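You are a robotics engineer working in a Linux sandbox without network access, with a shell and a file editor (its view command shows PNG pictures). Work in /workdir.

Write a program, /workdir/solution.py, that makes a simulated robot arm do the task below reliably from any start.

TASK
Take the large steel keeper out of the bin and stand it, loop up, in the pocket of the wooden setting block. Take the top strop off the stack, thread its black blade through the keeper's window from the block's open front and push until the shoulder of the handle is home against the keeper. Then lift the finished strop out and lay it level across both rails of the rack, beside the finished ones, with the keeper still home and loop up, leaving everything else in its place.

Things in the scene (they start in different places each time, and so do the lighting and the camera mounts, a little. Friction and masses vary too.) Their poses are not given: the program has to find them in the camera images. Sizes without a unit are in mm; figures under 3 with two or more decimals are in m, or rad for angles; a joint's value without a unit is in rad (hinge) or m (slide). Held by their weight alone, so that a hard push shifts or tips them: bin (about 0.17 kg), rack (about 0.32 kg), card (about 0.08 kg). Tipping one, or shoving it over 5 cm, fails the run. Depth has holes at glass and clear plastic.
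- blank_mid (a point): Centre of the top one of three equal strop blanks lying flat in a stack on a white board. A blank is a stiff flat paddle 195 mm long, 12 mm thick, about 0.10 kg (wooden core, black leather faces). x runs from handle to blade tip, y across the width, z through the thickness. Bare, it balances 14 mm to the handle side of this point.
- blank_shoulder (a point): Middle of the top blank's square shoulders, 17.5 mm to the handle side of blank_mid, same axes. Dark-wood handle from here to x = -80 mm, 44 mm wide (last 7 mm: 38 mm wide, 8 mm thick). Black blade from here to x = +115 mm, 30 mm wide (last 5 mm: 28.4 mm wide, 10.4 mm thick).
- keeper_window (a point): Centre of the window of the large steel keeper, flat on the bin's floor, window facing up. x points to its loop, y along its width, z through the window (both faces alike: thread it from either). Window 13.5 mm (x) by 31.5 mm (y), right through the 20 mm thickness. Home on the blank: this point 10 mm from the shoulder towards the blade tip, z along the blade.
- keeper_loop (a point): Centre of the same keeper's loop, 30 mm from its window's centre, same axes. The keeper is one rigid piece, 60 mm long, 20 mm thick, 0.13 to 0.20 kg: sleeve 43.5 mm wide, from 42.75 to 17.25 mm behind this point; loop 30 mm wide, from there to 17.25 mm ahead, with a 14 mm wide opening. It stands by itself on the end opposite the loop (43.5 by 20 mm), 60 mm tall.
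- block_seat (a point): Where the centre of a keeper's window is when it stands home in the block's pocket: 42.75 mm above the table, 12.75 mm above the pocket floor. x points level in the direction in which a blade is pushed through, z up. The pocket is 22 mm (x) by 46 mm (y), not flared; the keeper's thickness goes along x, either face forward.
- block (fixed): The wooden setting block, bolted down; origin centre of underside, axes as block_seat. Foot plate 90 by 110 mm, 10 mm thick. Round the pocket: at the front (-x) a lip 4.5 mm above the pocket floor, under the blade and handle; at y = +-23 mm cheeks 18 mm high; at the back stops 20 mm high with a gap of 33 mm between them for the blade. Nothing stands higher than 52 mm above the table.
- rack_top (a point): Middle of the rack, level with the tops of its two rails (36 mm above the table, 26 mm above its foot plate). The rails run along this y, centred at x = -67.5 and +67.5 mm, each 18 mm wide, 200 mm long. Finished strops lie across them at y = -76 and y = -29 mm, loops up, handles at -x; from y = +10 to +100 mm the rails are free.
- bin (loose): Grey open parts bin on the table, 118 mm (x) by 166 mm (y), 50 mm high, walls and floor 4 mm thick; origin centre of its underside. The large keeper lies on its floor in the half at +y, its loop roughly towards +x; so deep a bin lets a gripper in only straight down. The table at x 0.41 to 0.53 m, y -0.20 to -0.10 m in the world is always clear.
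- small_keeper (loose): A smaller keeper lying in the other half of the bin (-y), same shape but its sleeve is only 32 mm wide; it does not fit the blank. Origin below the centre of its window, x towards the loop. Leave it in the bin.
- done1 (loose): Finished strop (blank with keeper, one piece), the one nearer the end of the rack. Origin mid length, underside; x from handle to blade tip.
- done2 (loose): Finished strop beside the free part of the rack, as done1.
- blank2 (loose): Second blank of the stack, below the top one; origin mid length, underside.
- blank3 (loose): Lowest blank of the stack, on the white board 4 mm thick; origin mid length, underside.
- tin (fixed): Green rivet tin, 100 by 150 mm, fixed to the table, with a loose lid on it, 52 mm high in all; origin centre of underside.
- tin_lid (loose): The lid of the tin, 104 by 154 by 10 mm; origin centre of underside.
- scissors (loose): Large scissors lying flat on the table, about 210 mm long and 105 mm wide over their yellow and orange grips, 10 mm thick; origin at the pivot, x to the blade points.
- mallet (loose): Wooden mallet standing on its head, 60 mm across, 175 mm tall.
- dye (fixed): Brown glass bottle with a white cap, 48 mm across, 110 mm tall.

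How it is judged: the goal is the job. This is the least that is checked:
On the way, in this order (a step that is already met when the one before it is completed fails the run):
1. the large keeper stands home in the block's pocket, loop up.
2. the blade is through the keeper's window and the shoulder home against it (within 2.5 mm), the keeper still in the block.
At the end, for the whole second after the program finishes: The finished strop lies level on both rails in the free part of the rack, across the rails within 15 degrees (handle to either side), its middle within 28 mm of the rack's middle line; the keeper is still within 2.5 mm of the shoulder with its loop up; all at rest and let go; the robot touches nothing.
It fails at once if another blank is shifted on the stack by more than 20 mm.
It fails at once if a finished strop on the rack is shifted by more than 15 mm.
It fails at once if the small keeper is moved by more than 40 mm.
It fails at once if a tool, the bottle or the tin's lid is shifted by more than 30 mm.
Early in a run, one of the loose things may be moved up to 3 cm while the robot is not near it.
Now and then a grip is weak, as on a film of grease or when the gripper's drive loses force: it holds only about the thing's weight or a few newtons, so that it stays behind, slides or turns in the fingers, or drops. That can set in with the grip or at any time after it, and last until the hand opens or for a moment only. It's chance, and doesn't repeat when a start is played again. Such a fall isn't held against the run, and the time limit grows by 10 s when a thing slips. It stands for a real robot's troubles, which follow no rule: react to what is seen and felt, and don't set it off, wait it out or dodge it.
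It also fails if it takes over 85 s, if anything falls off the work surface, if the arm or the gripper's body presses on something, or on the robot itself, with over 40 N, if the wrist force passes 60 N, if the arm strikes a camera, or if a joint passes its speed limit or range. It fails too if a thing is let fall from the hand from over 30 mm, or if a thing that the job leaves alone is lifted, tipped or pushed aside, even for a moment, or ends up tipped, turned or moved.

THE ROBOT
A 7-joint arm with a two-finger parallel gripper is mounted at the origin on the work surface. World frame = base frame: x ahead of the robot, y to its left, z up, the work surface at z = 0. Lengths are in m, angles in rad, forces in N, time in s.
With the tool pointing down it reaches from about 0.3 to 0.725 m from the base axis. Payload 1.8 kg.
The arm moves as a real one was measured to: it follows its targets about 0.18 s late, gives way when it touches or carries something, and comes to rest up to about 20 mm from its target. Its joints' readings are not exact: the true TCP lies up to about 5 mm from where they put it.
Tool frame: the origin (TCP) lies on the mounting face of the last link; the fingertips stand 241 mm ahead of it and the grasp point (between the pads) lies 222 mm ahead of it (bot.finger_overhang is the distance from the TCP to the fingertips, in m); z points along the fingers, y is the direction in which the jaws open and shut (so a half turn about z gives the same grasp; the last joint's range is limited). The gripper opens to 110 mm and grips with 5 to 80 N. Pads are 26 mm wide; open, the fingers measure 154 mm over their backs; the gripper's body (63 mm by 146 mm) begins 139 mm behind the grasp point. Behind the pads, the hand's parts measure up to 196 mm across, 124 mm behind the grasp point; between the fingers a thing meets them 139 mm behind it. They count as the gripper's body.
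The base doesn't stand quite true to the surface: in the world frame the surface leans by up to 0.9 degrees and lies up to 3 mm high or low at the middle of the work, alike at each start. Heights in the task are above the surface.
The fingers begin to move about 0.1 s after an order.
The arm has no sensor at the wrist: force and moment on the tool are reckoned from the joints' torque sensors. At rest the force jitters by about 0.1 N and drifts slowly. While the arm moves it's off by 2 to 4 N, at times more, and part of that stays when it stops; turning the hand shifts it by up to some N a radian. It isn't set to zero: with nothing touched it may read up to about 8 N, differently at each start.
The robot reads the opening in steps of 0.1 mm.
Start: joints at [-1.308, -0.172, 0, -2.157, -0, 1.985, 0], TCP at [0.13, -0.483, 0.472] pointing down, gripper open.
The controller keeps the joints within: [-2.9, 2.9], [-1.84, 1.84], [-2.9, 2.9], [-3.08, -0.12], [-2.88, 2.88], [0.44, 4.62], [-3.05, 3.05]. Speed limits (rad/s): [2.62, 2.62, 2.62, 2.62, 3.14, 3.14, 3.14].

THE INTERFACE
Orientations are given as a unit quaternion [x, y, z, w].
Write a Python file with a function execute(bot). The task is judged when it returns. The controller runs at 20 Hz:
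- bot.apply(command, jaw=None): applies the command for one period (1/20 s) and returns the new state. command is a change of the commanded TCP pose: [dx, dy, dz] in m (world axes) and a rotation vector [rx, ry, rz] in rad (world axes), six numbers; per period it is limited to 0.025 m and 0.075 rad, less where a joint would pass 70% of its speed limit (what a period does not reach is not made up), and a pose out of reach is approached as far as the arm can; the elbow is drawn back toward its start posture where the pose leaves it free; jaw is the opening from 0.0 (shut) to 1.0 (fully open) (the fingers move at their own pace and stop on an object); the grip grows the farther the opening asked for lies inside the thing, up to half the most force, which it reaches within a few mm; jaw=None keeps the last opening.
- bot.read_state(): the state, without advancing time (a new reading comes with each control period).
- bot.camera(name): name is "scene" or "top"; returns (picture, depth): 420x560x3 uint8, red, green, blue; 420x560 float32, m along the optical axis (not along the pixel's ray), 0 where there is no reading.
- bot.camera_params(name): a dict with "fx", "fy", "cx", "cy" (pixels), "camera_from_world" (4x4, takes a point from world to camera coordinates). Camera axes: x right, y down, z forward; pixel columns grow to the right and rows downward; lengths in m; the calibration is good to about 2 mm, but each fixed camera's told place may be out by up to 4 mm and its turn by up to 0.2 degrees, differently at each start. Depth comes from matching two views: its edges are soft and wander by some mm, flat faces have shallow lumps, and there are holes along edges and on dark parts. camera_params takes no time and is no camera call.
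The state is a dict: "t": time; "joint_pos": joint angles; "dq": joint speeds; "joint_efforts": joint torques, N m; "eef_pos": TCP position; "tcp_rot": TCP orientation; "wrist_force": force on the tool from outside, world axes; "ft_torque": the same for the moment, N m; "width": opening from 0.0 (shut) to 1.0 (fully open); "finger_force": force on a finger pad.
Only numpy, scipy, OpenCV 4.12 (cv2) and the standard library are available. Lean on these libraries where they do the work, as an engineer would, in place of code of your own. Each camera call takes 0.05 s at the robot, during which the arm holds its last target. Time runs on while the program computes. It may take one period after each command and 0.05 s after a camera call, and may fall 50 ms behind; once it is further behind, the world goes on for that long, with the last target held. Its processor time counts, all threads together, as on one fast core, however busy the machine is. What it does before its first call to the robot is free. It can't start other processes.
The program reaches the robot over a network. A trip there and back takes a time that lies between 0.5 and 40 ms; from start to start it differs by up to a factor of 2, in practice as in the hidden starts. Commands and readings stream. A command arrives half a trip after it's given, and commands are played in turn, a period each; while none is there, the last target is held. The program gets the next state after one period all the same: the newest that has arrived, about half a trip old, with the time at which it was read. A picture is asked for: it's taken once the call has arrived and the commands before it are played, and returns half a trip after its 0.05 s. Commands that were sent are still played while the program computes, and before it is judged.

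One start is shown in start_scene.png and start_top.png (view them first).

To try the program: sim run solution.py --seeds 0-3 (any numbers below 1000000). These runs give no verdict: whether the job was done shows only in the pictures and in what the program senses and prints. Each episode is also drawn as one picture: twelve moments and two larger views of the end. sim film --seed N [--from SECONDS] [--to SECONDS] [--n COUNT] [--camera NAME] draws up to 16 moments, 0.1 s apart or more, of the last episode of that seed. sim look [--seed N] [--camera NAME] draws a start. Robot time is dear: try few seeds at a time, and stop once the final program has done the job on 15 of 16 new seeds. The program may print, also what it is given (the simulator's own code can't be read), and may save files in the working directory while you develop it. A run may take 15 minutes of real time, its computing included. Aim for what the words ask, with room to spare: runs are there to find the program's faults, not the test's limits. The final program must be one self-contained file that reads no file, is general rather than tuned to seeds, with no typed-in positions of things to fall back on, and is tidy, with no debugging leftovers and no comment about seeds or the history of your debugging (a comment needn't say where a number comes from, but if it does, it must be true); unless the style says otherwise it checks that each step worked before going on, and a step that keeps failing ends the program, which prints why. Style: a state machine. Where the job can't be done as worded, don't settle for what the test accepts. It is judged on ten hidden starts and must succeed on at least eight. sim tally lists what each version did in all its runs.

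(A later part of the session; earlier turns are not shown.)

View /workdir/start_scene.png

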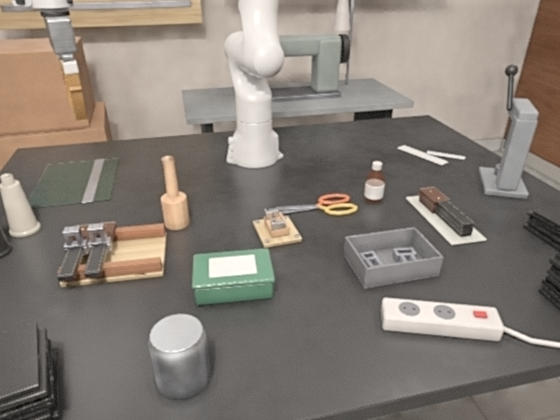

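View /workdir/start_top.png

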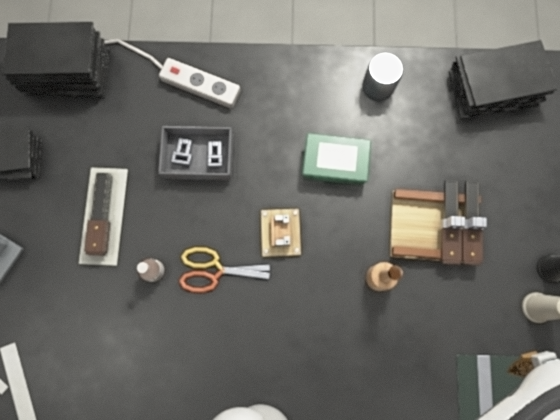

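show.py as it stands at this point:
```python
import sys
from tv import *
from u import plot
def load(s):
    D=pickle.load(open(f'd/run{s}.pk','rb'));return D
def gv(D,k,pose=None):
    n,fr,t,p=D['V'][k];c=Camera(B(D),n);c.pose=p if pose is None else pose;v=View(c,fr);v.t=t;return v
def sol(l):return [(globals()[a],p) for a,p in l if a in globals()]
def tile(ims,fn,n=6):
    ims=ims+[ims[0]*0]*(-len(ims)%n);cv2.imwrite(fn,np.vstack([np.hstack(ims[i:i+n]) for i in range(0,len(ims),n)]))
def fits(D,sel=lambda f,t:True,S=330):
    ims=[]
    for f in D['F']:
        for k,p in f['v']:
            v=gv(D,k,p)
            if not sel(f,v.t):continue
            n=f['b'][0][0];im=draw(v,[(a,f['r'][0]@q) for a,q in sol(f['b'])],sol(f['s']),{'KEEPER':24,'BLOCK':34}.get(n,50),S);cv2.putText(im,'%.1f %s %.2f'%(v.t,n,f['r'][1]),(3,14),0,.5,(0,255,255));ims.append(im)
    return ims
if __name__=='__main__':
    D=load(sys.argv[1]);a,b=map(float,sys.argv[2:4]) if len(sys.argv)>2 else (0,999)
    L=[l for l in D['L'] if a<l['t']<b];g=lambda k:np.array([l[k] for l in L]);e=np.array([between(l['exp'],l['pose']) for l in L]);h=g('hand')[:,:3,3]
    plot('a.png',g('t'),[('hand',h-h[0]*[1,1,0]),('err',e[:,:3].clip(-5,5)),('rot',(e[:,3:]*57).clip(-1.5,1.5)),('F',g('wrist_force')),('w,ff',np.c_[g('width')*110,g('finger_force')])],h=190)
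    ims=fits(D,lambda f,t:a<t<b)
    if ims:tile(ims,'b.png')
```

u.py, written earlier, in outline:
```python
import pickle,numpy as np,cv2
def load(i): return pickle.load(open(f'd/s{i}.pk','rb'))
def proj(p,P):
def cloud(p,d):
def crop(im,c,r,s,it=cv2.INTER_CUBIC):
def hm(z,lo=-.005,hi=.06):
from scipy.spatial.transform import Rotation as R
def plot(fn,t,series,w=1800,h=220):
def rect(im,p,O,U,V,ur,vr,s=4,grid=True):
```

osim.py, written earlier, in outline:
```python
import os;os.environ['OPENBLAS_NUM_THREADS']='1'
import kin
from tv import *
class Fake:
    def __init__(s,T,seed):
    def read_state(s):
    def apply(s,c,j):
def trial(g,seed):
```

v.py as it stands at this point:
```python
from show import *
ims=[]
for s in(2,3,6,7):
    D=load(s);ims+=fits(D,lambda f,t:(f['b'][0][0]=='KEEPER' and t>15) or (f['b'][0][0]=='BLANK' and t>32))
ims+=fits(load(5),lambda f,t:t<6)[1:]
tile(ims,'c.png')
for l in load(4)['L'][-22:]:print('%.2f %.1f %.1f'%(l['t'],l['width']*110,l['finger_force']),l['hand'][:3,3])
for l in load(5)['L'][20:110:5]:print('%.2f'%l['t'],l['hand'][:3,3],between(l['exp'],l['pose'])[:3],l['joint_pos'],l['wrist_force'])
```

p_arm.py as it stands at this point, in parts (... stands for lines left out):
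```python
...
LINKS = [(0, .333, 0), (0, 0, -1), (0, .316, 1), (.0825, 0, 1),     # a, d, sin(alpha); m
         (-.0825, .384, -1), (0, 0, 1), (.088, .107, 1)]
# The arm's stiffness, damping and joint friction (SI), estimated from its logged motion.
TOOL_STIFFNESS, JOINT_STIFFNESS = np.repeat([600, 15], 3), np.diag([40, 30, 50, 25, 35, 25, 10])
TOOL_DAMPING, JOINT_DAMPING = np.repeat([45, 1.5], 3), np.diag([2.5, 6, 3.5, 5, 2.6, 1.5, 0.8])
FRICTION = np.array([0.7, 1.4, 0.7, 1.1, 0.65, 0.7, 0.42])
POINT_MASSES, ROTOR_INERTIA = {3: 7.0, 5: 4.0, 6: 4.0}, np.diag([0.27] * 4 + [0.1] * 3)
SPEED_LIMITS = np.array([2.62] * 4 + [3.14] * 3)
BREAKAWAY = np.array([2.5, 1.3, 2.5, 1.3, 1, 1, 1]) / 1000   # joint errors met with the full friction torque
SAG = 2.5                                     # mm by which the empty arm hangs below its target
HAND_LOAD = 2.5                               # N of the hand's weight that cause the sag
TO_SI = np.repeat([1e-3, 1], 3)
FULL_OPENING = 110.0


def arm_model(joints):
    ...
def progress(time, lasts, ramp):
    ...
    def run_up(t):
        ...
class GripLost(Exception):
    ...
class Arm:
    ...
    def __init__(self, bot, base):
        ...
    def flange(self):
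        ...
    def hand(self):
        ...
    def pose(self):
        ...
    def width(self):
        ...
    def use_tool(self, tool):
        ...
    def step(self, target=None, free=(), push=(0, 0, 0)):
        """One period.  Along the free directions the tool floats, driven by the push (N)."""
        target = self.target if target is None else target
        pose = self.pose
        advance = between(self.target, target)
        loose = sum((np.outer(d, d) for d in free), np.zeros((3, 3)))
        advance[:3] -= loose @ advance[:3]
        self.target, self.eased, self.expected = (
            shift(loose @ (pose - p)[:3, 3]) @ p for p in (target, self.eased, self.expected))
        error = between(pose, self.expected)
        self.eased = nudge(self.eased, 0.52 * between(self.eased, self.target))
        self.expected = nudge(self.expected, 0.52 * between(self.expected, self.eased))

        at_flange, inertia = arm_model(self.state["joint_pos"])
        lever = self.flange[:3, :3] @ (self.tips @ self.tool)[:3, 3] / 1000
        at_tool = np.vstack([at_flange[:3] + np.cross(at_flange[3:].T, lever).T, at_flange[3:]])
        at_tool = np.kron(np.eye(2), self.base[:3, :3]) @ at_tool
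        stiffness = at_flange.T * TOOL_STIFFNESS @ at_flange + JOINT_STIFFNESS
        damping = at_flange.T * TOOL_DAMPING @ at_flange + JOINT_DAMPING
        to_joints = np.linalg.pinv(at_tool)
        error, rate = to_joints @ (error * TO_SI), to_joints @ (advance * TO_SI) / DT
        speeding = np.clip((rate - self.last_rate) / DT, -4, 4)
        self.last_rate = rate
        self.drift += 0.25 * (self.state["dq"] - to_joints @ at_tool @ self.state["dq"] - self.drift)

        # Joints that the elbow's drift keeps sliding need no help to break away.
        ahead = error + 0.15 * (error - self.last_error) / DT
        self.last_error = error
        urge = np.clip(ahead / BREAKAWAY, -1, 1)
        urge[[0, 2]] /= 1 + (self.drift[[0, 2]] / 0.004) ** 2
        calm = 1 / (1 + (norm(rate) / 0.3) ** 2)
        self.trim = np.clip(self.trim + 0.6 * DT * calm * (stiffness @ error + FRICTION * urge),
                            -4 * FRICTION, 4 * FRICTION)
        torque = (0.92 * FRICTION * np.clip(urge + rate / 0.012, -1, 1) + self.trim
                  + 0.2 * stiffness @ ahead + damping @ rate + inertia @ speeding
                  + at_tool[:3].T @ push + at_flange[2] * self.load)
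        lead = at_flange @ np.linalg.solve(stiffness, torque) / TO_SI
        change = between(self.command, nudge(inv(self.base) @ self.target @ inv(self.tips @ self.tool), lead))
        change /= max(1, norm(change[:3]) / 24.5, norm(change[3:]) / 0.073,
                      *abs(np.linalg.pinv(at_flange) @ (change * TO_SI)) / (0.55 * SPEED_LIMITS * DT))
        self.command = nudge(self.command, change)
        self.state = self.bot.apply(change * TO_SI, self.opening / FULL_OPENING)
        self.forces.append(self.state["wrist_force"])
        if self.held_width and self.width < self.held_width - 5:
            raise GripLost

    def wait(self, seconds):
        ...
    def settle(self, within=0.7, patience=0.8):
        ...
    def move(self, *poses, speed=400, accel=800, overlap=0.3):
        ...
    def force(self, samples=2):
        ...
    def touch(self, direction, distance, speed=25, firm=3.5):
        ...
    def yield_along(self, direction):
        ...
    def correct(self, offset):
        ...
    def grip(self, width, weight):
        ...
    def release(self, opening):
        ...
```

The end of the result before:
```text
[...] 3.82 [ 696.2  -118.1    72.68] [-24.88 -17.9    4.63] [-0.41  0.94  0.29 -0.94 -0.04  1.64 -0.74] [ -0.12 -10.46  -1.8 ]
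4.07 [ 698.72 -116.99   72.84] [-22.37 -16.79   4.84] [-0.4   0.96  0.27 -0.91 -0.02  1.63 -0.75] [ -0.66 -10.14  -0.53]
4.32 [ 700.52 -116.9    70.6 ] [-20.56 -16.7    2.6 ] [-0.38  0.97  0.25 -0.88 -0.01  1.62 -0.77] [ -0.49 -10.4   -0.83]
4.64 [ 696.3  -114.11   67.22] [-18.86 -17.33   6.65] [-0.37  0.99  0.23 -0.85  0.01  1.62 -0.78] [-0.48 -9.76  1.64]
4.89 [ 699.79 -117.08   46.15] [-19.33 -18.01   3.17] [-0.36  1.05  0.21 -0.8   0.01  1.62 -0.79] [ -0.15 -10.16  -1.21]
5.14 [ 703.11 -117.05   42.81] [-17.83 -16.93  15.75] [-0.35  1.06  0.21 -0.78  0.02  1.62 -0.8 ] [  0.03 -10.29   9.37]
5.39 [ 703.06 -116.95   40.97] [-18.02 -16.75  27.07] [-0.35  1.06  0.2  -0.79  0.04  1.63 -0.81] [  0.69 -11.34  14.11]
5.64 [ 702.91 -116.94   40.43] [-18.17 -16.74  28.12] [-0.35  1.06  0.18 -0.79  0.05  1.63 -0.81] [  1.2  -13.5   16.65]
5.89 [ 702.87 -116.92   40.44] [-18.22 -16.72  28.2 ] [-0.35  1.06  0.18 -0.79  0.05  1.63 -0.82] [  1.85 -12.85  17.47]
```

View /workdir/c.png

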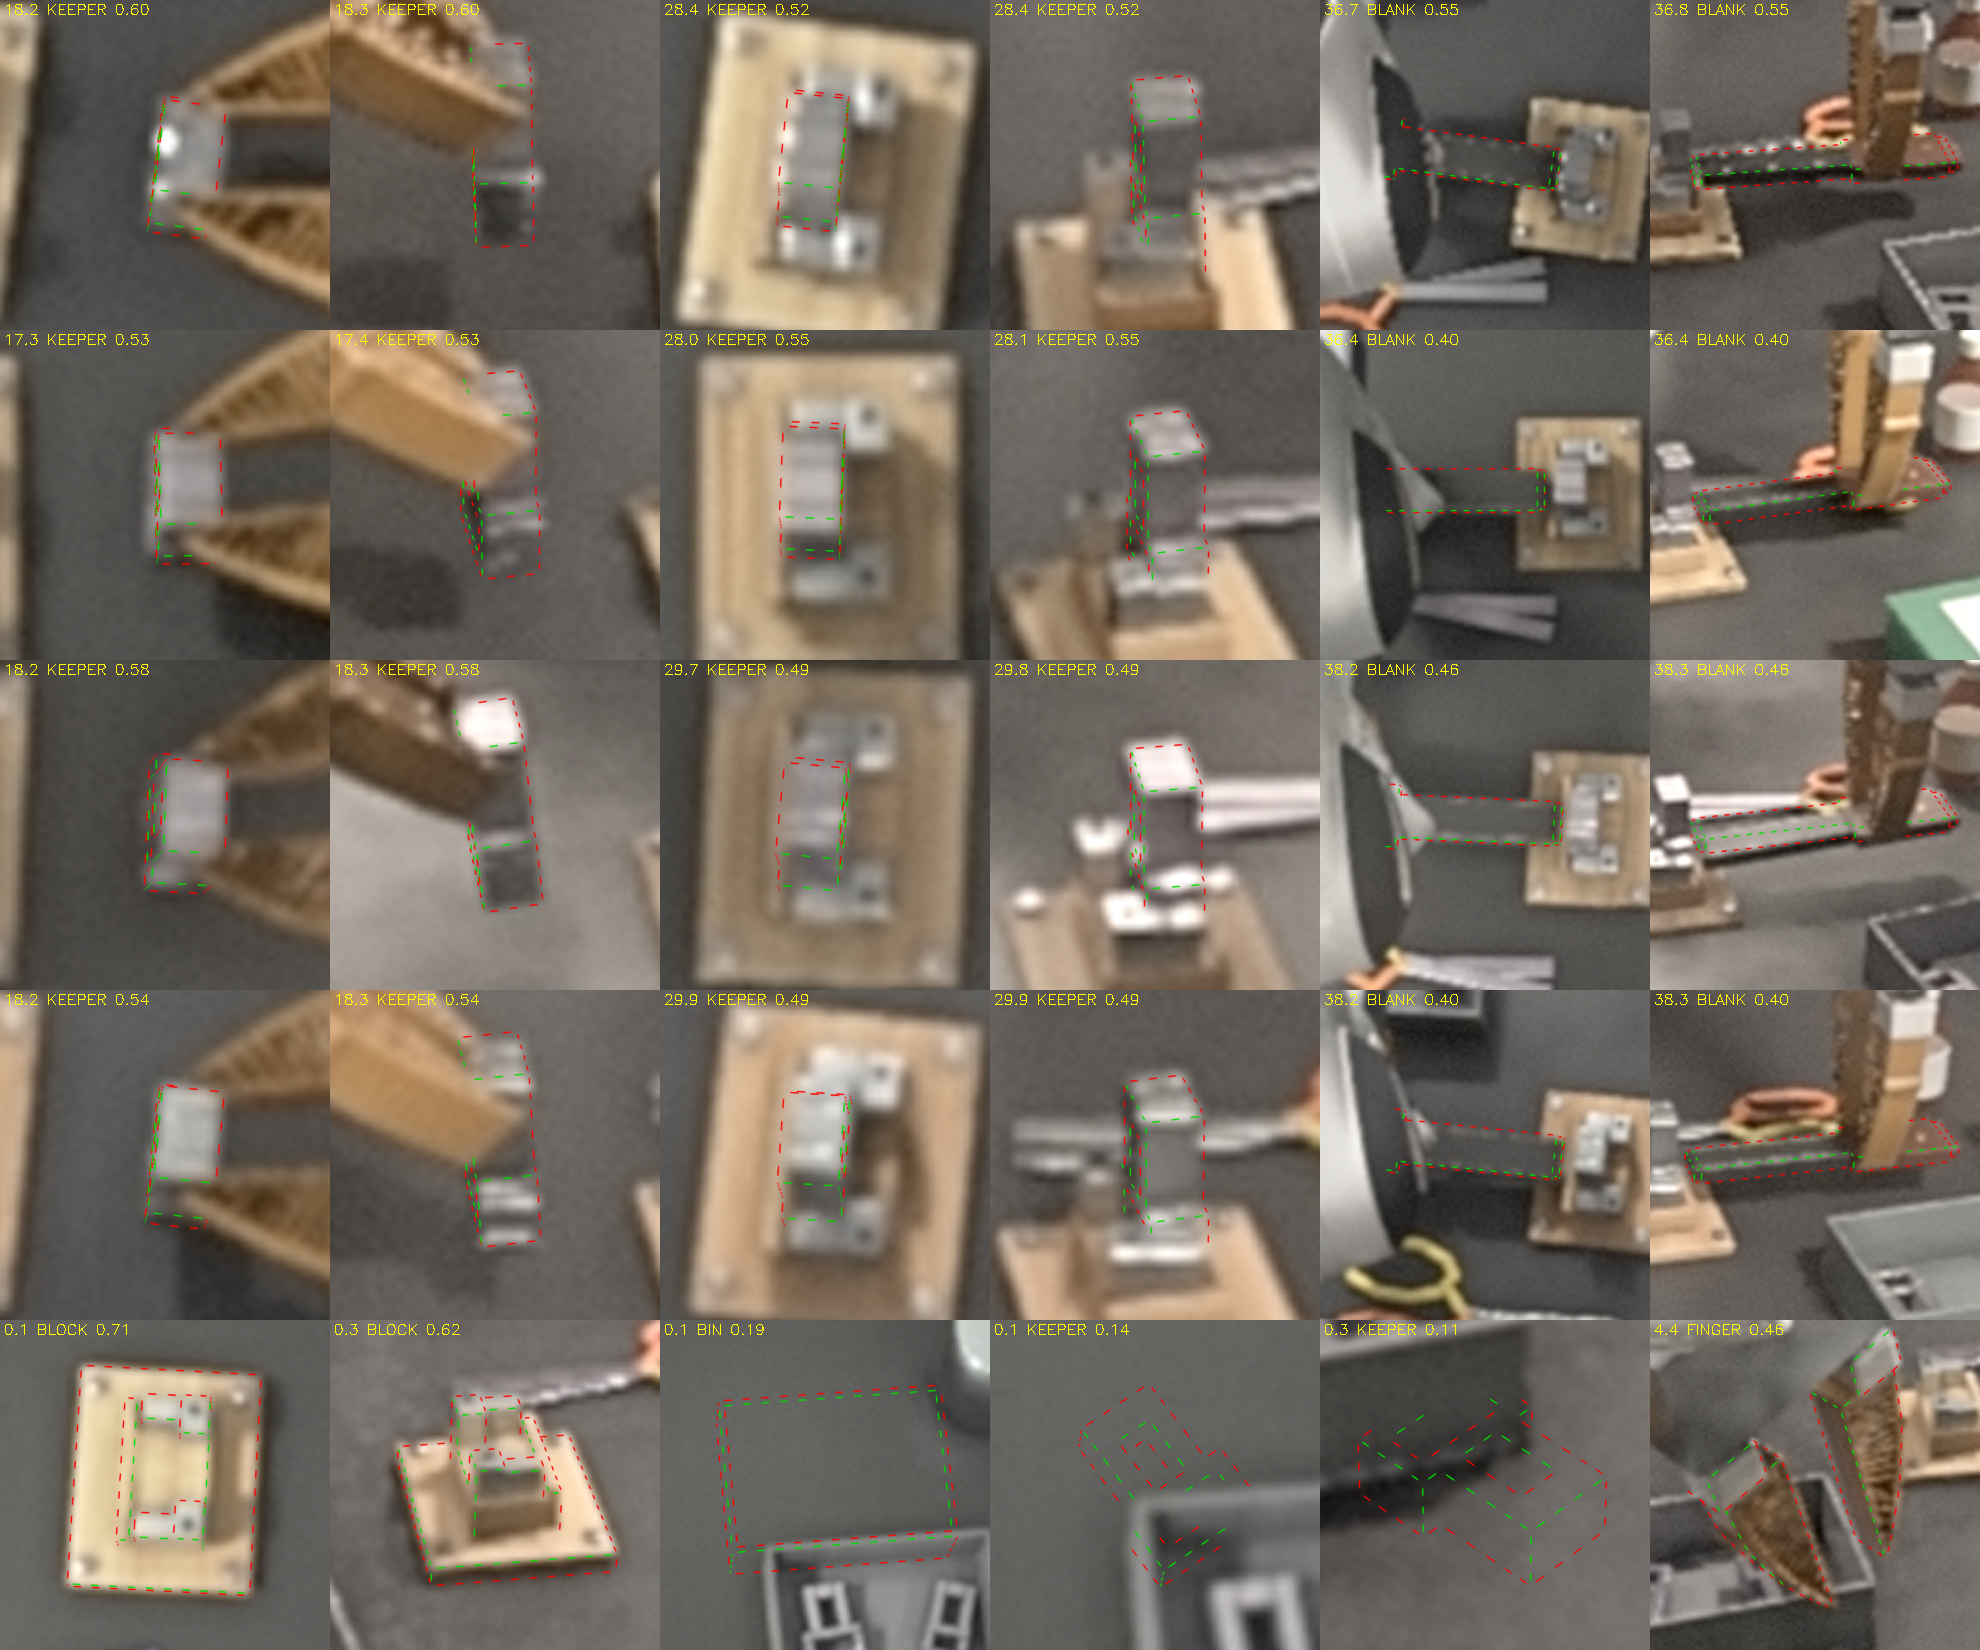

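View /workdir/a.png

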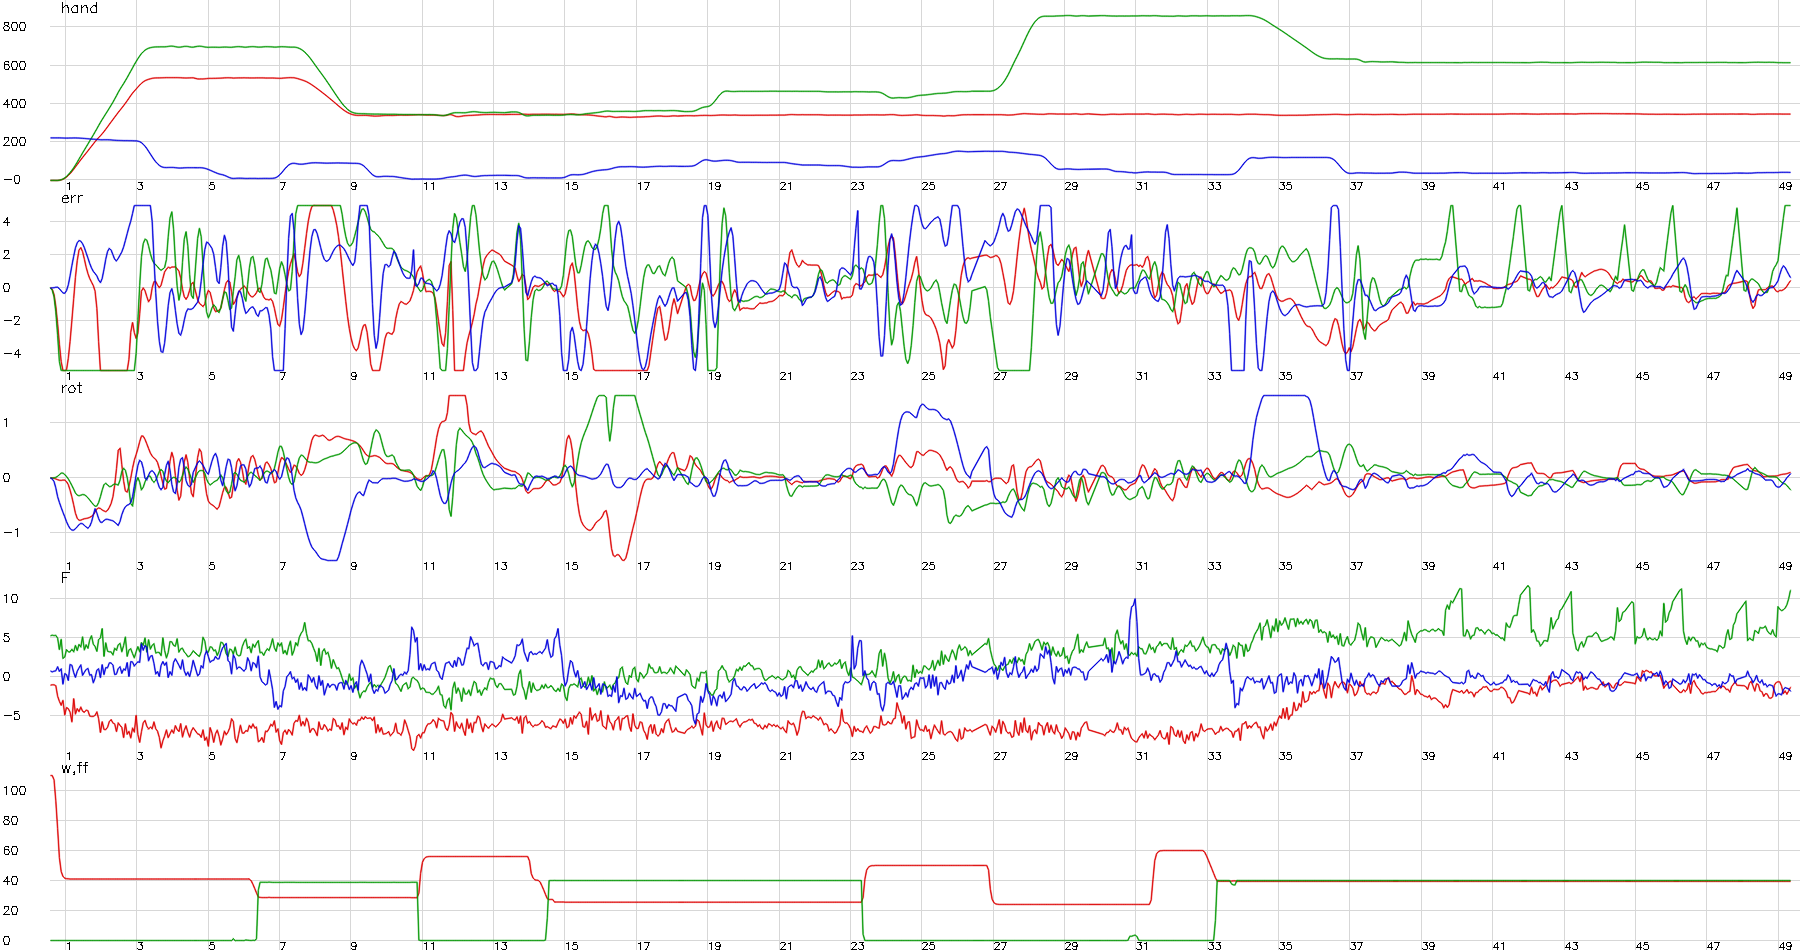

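```bash
cd /workdir; cat > v.py <<'E'
from show import *
from u import hm,addgrid
rows=[]
def zmap(v):
    r,c=np.mgrid[:420,:560];ray=np.dstack([(np.dstack([c,r])-v.camera.centre)/v.camera.focal,np.ones((420,560))]);P=carry(v.camera.pose,ray*v.depth[...,None]);P[v.depth==0]=np.nan;return P
for s in(1,2,3,6,7):
    D=load(s);f=[f for f in D['F'] if f['b'][0][0]=='BLANK'][-1];top=gv(D,*f['v'][0]);sc=gv(D,*f['v'][1]);p0=f['b'][0][1];fit=f['r'][0]@p0
    t0=gv(D,0,top.camera.pose);kp=max(k for k in range(f['v'][0][0]) if D['V'][k][0]=='top');t1=gv(D,kp,top.camera.pose)
    blk=D['F'][1]['r'][0]@D['F'][1]['b'][0][1]
    P=zmap(top);P0=zmap(t0);P1=zmap(t1);Q=carry(inv(p0),P);o=[];o0=[];os_=[];QS=carry(inv(p0),zmap(sc))
    for a in(35,55,75,95):
        m=(abs(Q[...,0]-a-7)<10)&(abs(Q[...,1])<8)&(abs(Q[...,2]-6)<15);o.append(np.median(Q[m][:,2])-6);o0.append(np.median(P0[m][:,2]))
        m=(abs(QS[...,0]-a-7)<10)&(abs(QS[...,1])<8)&(abs(QS[...,2]-6)<15);os_.append(np.median(QS[m][:,2])-6)
    print(s,'edgefit',(inv(p0)@fit)[:3,3],'top depth',np.array(o),'bg',np.array(o0),'scene',np.array(os_))
    c=top.camera.project(carry(p0,[90,0,0])).astype(int);cr=lambda z:cv2.resize(z[c[1]-50:c[1]+50,c[0]-50:c[0]+50],(330,330),interpolation=0)
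    im=rectv(top,p0@shift(0,0,6),(69,135),(-33,33));l=(im/255).clip(0)**2.2;ch=l[...,0]-l[...,2]
    rows.append(np.hstack([cr(hm(cv2.blur(np.nan_to_num(z[...,2]),(3,3))-k,-5,5)) for z,k in((P0,0),(P1,0),(P,0),(Q,6))]+[addgrid(im.clip(0,255).astype(np.uint8)[...,::-1].copy(),(69,),(-33,),5),addgrid(hm(ch,0,ch.max()),(69,),(-33,),5)]))
cv2.imwrite('c.png',np.vstack(rows))
for l in load(6)['L']:
    if 14.3<l['t']<14.95 or 33<l['t']<33.8:print('%.2f %.1f %.1f'%(l['t'],l['width']*110,l['finger_force']),end=' | ')
E
python3 -W ignore v.py
```

View /workdir/c.png

```text
1 edgefit [ 1.63 -5.43  2.11] top depth [ 3.03  0.69 -0.23  1.04] bg [ 1.75 -0.91 -0.11  7.65] scene [-0.63 -0.03 -0.44 -1.41]
2 edgefit [ 6.18 -1.28  1.89] top depth [ 0.42  1.75  0.65 -0.25] bg [-0.45  0.18  0.27  8.29] scene [-0.95  0.63 -0.12 -2.92]
3 edgefit [ 0.35 -2.13 -0.78] top depth [-0.34 -2.17 -2.94 -1.53] bg [-1.53 -1.03 -0.75  6.84] scene [-2.61 -2.79 -2.79 -3.3 ]
6 edgefit [ 3.06 -1.57  4.76] top depth [-3.27 -4.71 -7.54 -8.83] bg [-0.08  1.02 -0.09  8.24] scene [-6.12 -8.43 -8.97 -8.15]
7 edgefit [-1.4   0.96 -1.31] top depth [ 0.5  -1.19 -2.78 -1.54] bg [-0.11 -1.24 -0.98  7.92] scene [ 0.89  1.15 -1.79 -2.24]
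14.34 36.4 0.0 | 14.39 33.7 0.0 | 14.44 30.7 0.3 | 14.49 27.8 15.0 | 14.54 27.4 40.0 | 14.59 27.4 40.0 | 14.64 27.4 40.0 | 14.69 25.6 40.0 | 14.74 25.6 40.0 | 14.79 25.6 40.0 | 14.84 25.6 40.0 | 14.89 25.6 40.0 | 14.94 25.6 40.0 | 33.02 53.6 0.0 | 33.07 50.7 0.0 | 33.12 47.7 0.0 | 33.17 44.8 0.0 | 33.22 41.8 13.5 | 33.27 39.6 40.1 | 33.32 39.5 40.0 | 33.37 39.5 40.0 | 33.42 39.5 40.0 | 33.47 39.5 40.0 | 33.52 39.5 40.0 | 33.57 39.5 40.0 | 33.62 39.5 40.0 | 33.67 39.6 37.7 | 33.72 39.7 37.1 | 33.77 39.7 37.0 |
```

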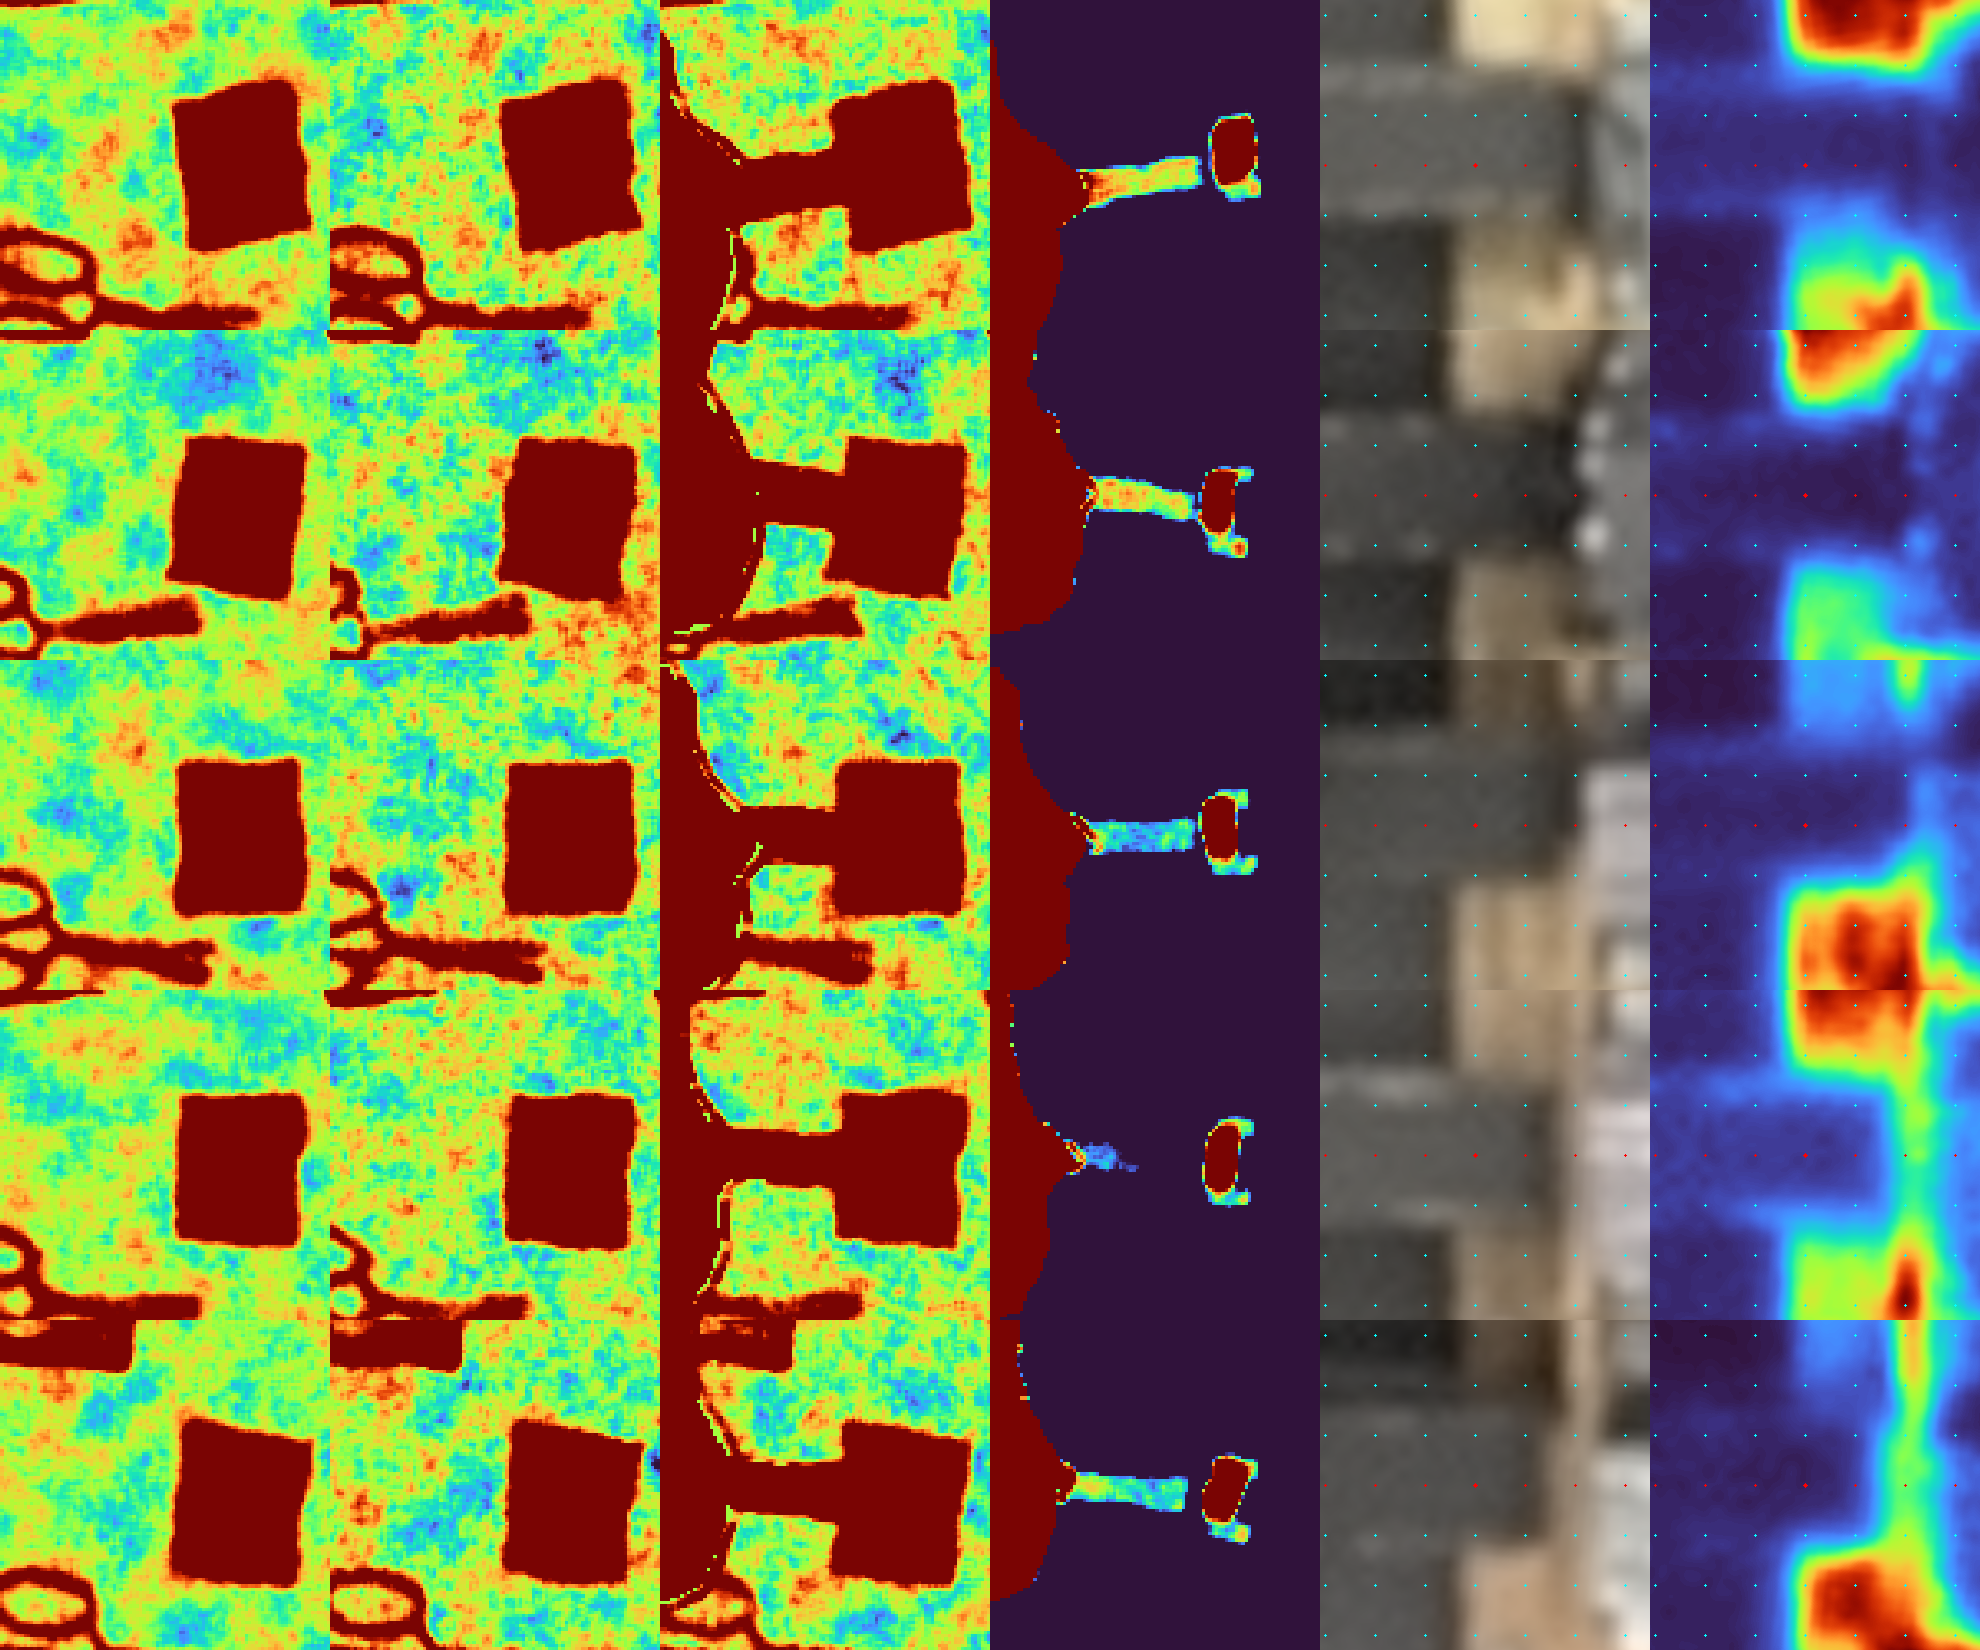

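```bash
cd /workdir; cat > v.py <<'E'
from show import *
from u import addgrid
ims=[]
for s in(2,3,7):
    D=load(s);f=[f for f in D['F'] if f['b'][0][0]=='BLANK'][-1];k0=f['v'][0][0]
    blk=D['F'][1]['r'][0]@D['F'][1]['b'][0][1];seat=blk@SEAT_IN_BLOCK
    for k in(k0+2,k0+3):
        v=gv(D,k);ims.append(draw(v,[(KEEPER,seat@UPRIGHT)],[(BLOCK,blk)],26,480,seat[:3,3]+[0,8,8]))
    v=gv(D,k0-2)
    for z in(47.25,12.75):ims.append(addgrid(rectv(v,seat@shift(0,0,z),(-40,40),(-40,40),6).clip(0,255).astype(np.uint8)[...,::-1].copy(),(-40,),(-40,),6))
tile(ims,'c.png',4)
E
python3 -W ignore v.py; python3 show.py 7 38 51
```

View /workdir/c.png

View /workdir/a.png

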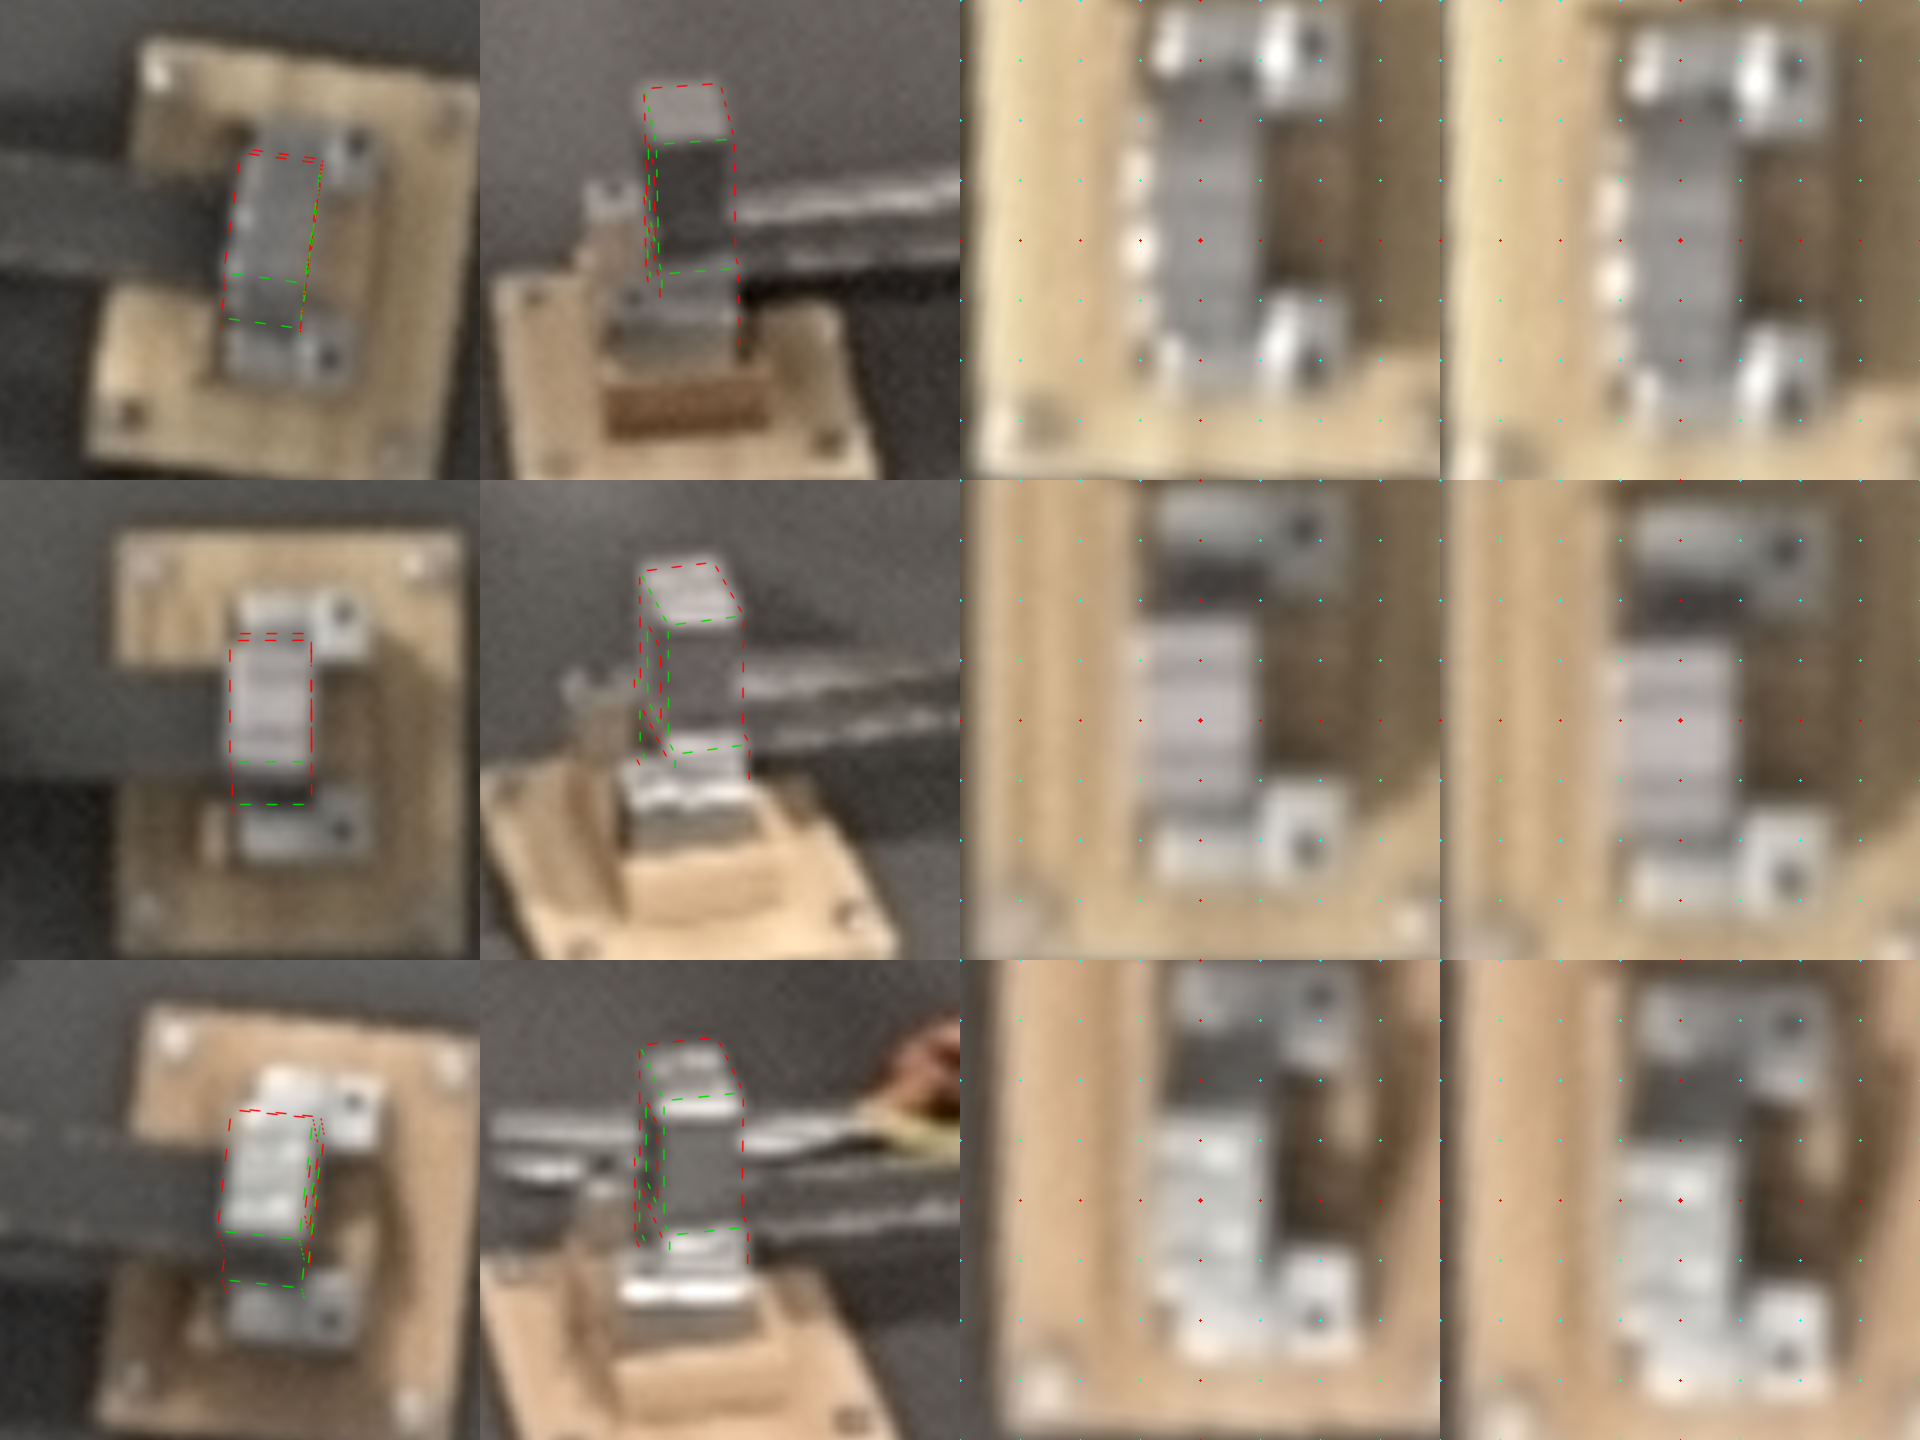

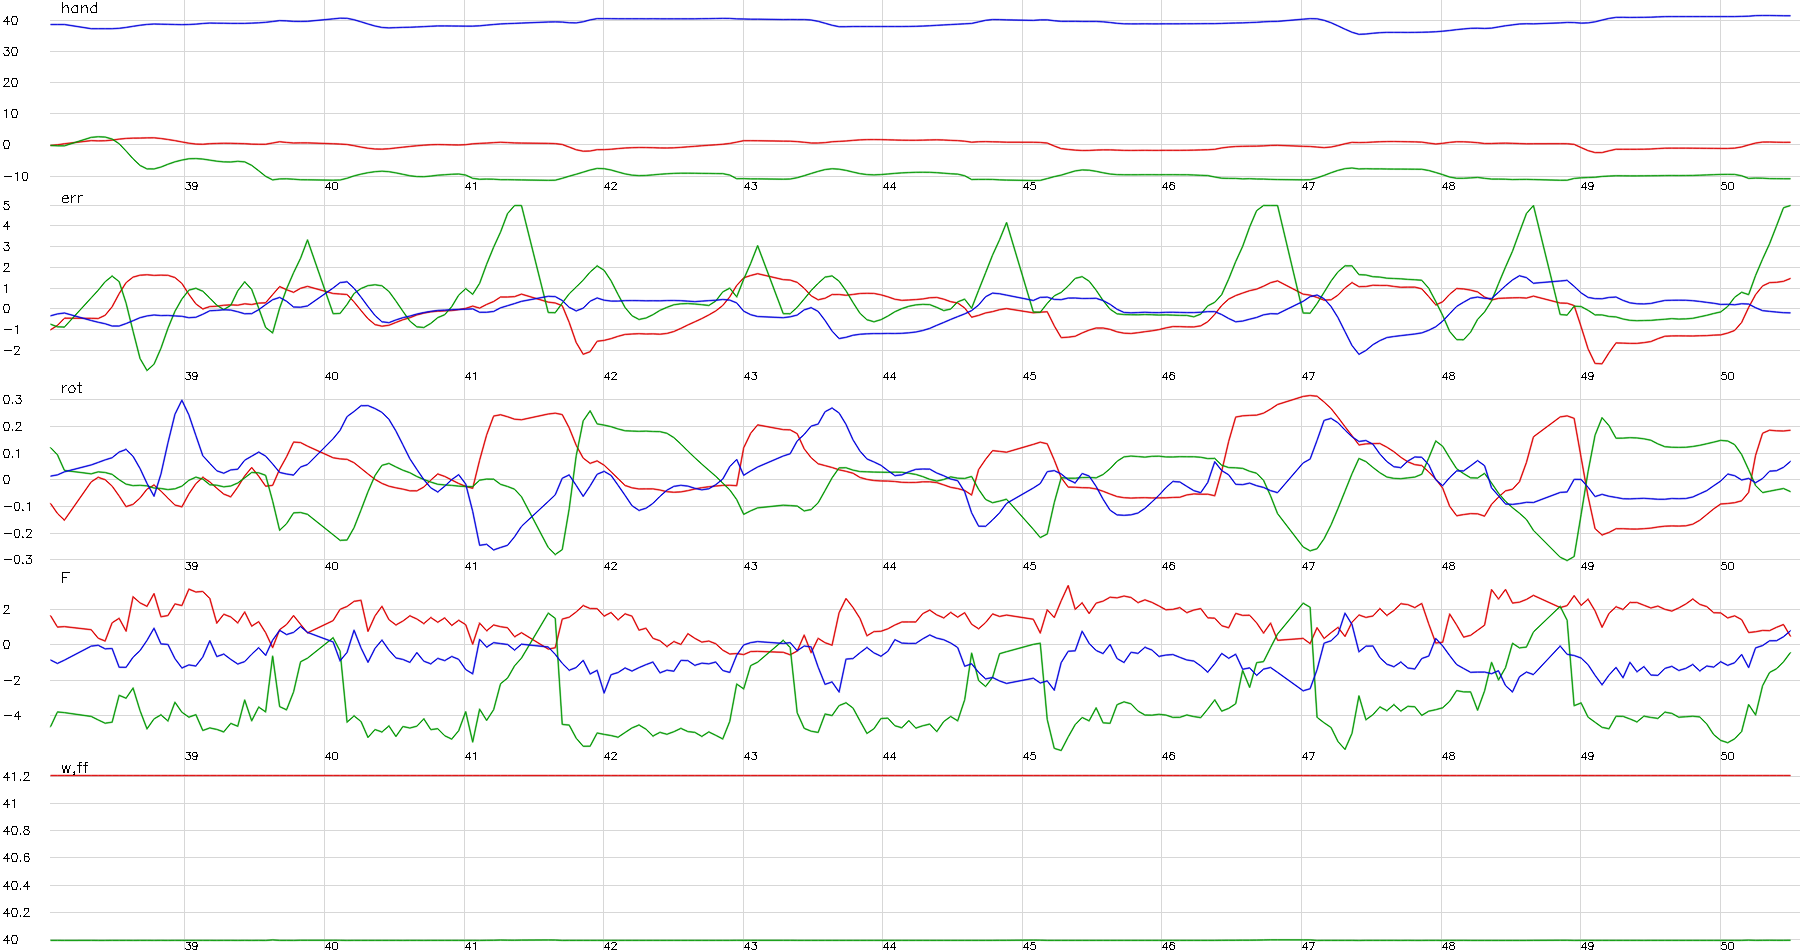

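```bash
cd /workdir; cat > v.py <<'E'
import osim
from osim import *
from multiprocessing import Pool
src=open('p_arm.py').read()
V={'base':[], 'all':[("urge[[0, 2]] /= 1 + (self.drift[[0, 2]] / 0.004) ** 2","urge /= 1 + (self.drift / [.004,.01,.004,.01,.01,.01,.01]) ** 2")],
'kp0':[("0.2 * stiffness @ ahead","0.2 * stiffness @ error")],'nokp':[("0.2 * stiffness @ ahead","0")],'w2':[("1.3, 1, 1, 1]","1.3, 2.5, 2, 2]")],'a.8':[("0.92 *","0.8 *")]}
V['all+w2']=V['all']+V['w2'];V['all+nokp']=V['all']+V['nokp'];V['all4']=[("urge[[0, 2]] /= 1 + (self.drift[[0, 2]] / 0.004) ** 2","urge /= 1 + (self.drift / .004) ** 2")]
def run(k):
    s=src
    for a,b in V[k]:assert a in s;s=s.replace(a,b)
    g=dict(vars(osim));exec(s,g);out=[]
    for T,S,tool in((placed(665,205,40,0)@turn(X,12)@DOWN,shift(-250,-400,100),np.eye(4)),(placed(470,170,40,-90)@DOWN,shift(0,-400,80),shift(134,0,0)),(placed(470,0,80,90)@turn(Y,-45)@DOWN,shift(0,-100,30),np.eye(4))):
        E=[]
        for sd in range(8):
            arm=g['Arm'](Fake(S@T,sd),np.eye(4));arm.use_tool(tool);arm.move(T@tool);arm.wait(.4)
            for i in range(60):arm.step(shift(0,-.7*(tool[0,3]>0),-.7*(tool[0,3]==0))@arm.target if i>30 else None);E.append(between(arm.expected,arm.pose)[:3])
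        out.append(np.sqrt(np.mean(np.square(E),0)))
    return k,np.hstack(out)
for r in Pool(4).map(run,V):print(*r)
E
python3 v.py
```

```text
base [0.74 0.37 0.71 0.79 0.98 0.47 0.45 0.4  0.72]
all [0.71 0.41 0.69 0.71 1.05 0.45 0.45 0.4  0.74]
kp0 [0.83 0.39 0.8  0.67 1.   0.43 0.38 0.52 0.9 ]
nokp [1.09 0.4  0.93 0.91 1.13 0.56 0.47 0.84 1.01]
w2 [0.83 0.41 0.77 0.81 0.99 0.44 0.52 0.43 0.75]
a.8 [1.05 0.44 0.77 0.7  0.96 0.44 0.44 0.36 0.91]
all+w2 [0.82 0.43 0.75 0.76 1.12 0.44 0.53 0.43 0.75]
all+nokp [1.1  0.46 0.95 0.93 1.23 0.55 0.5  0.85 0.93]
all4 [0.79 0.44 0.72 0.83 1.35 0.51 0.45 0.39 0.76]
```

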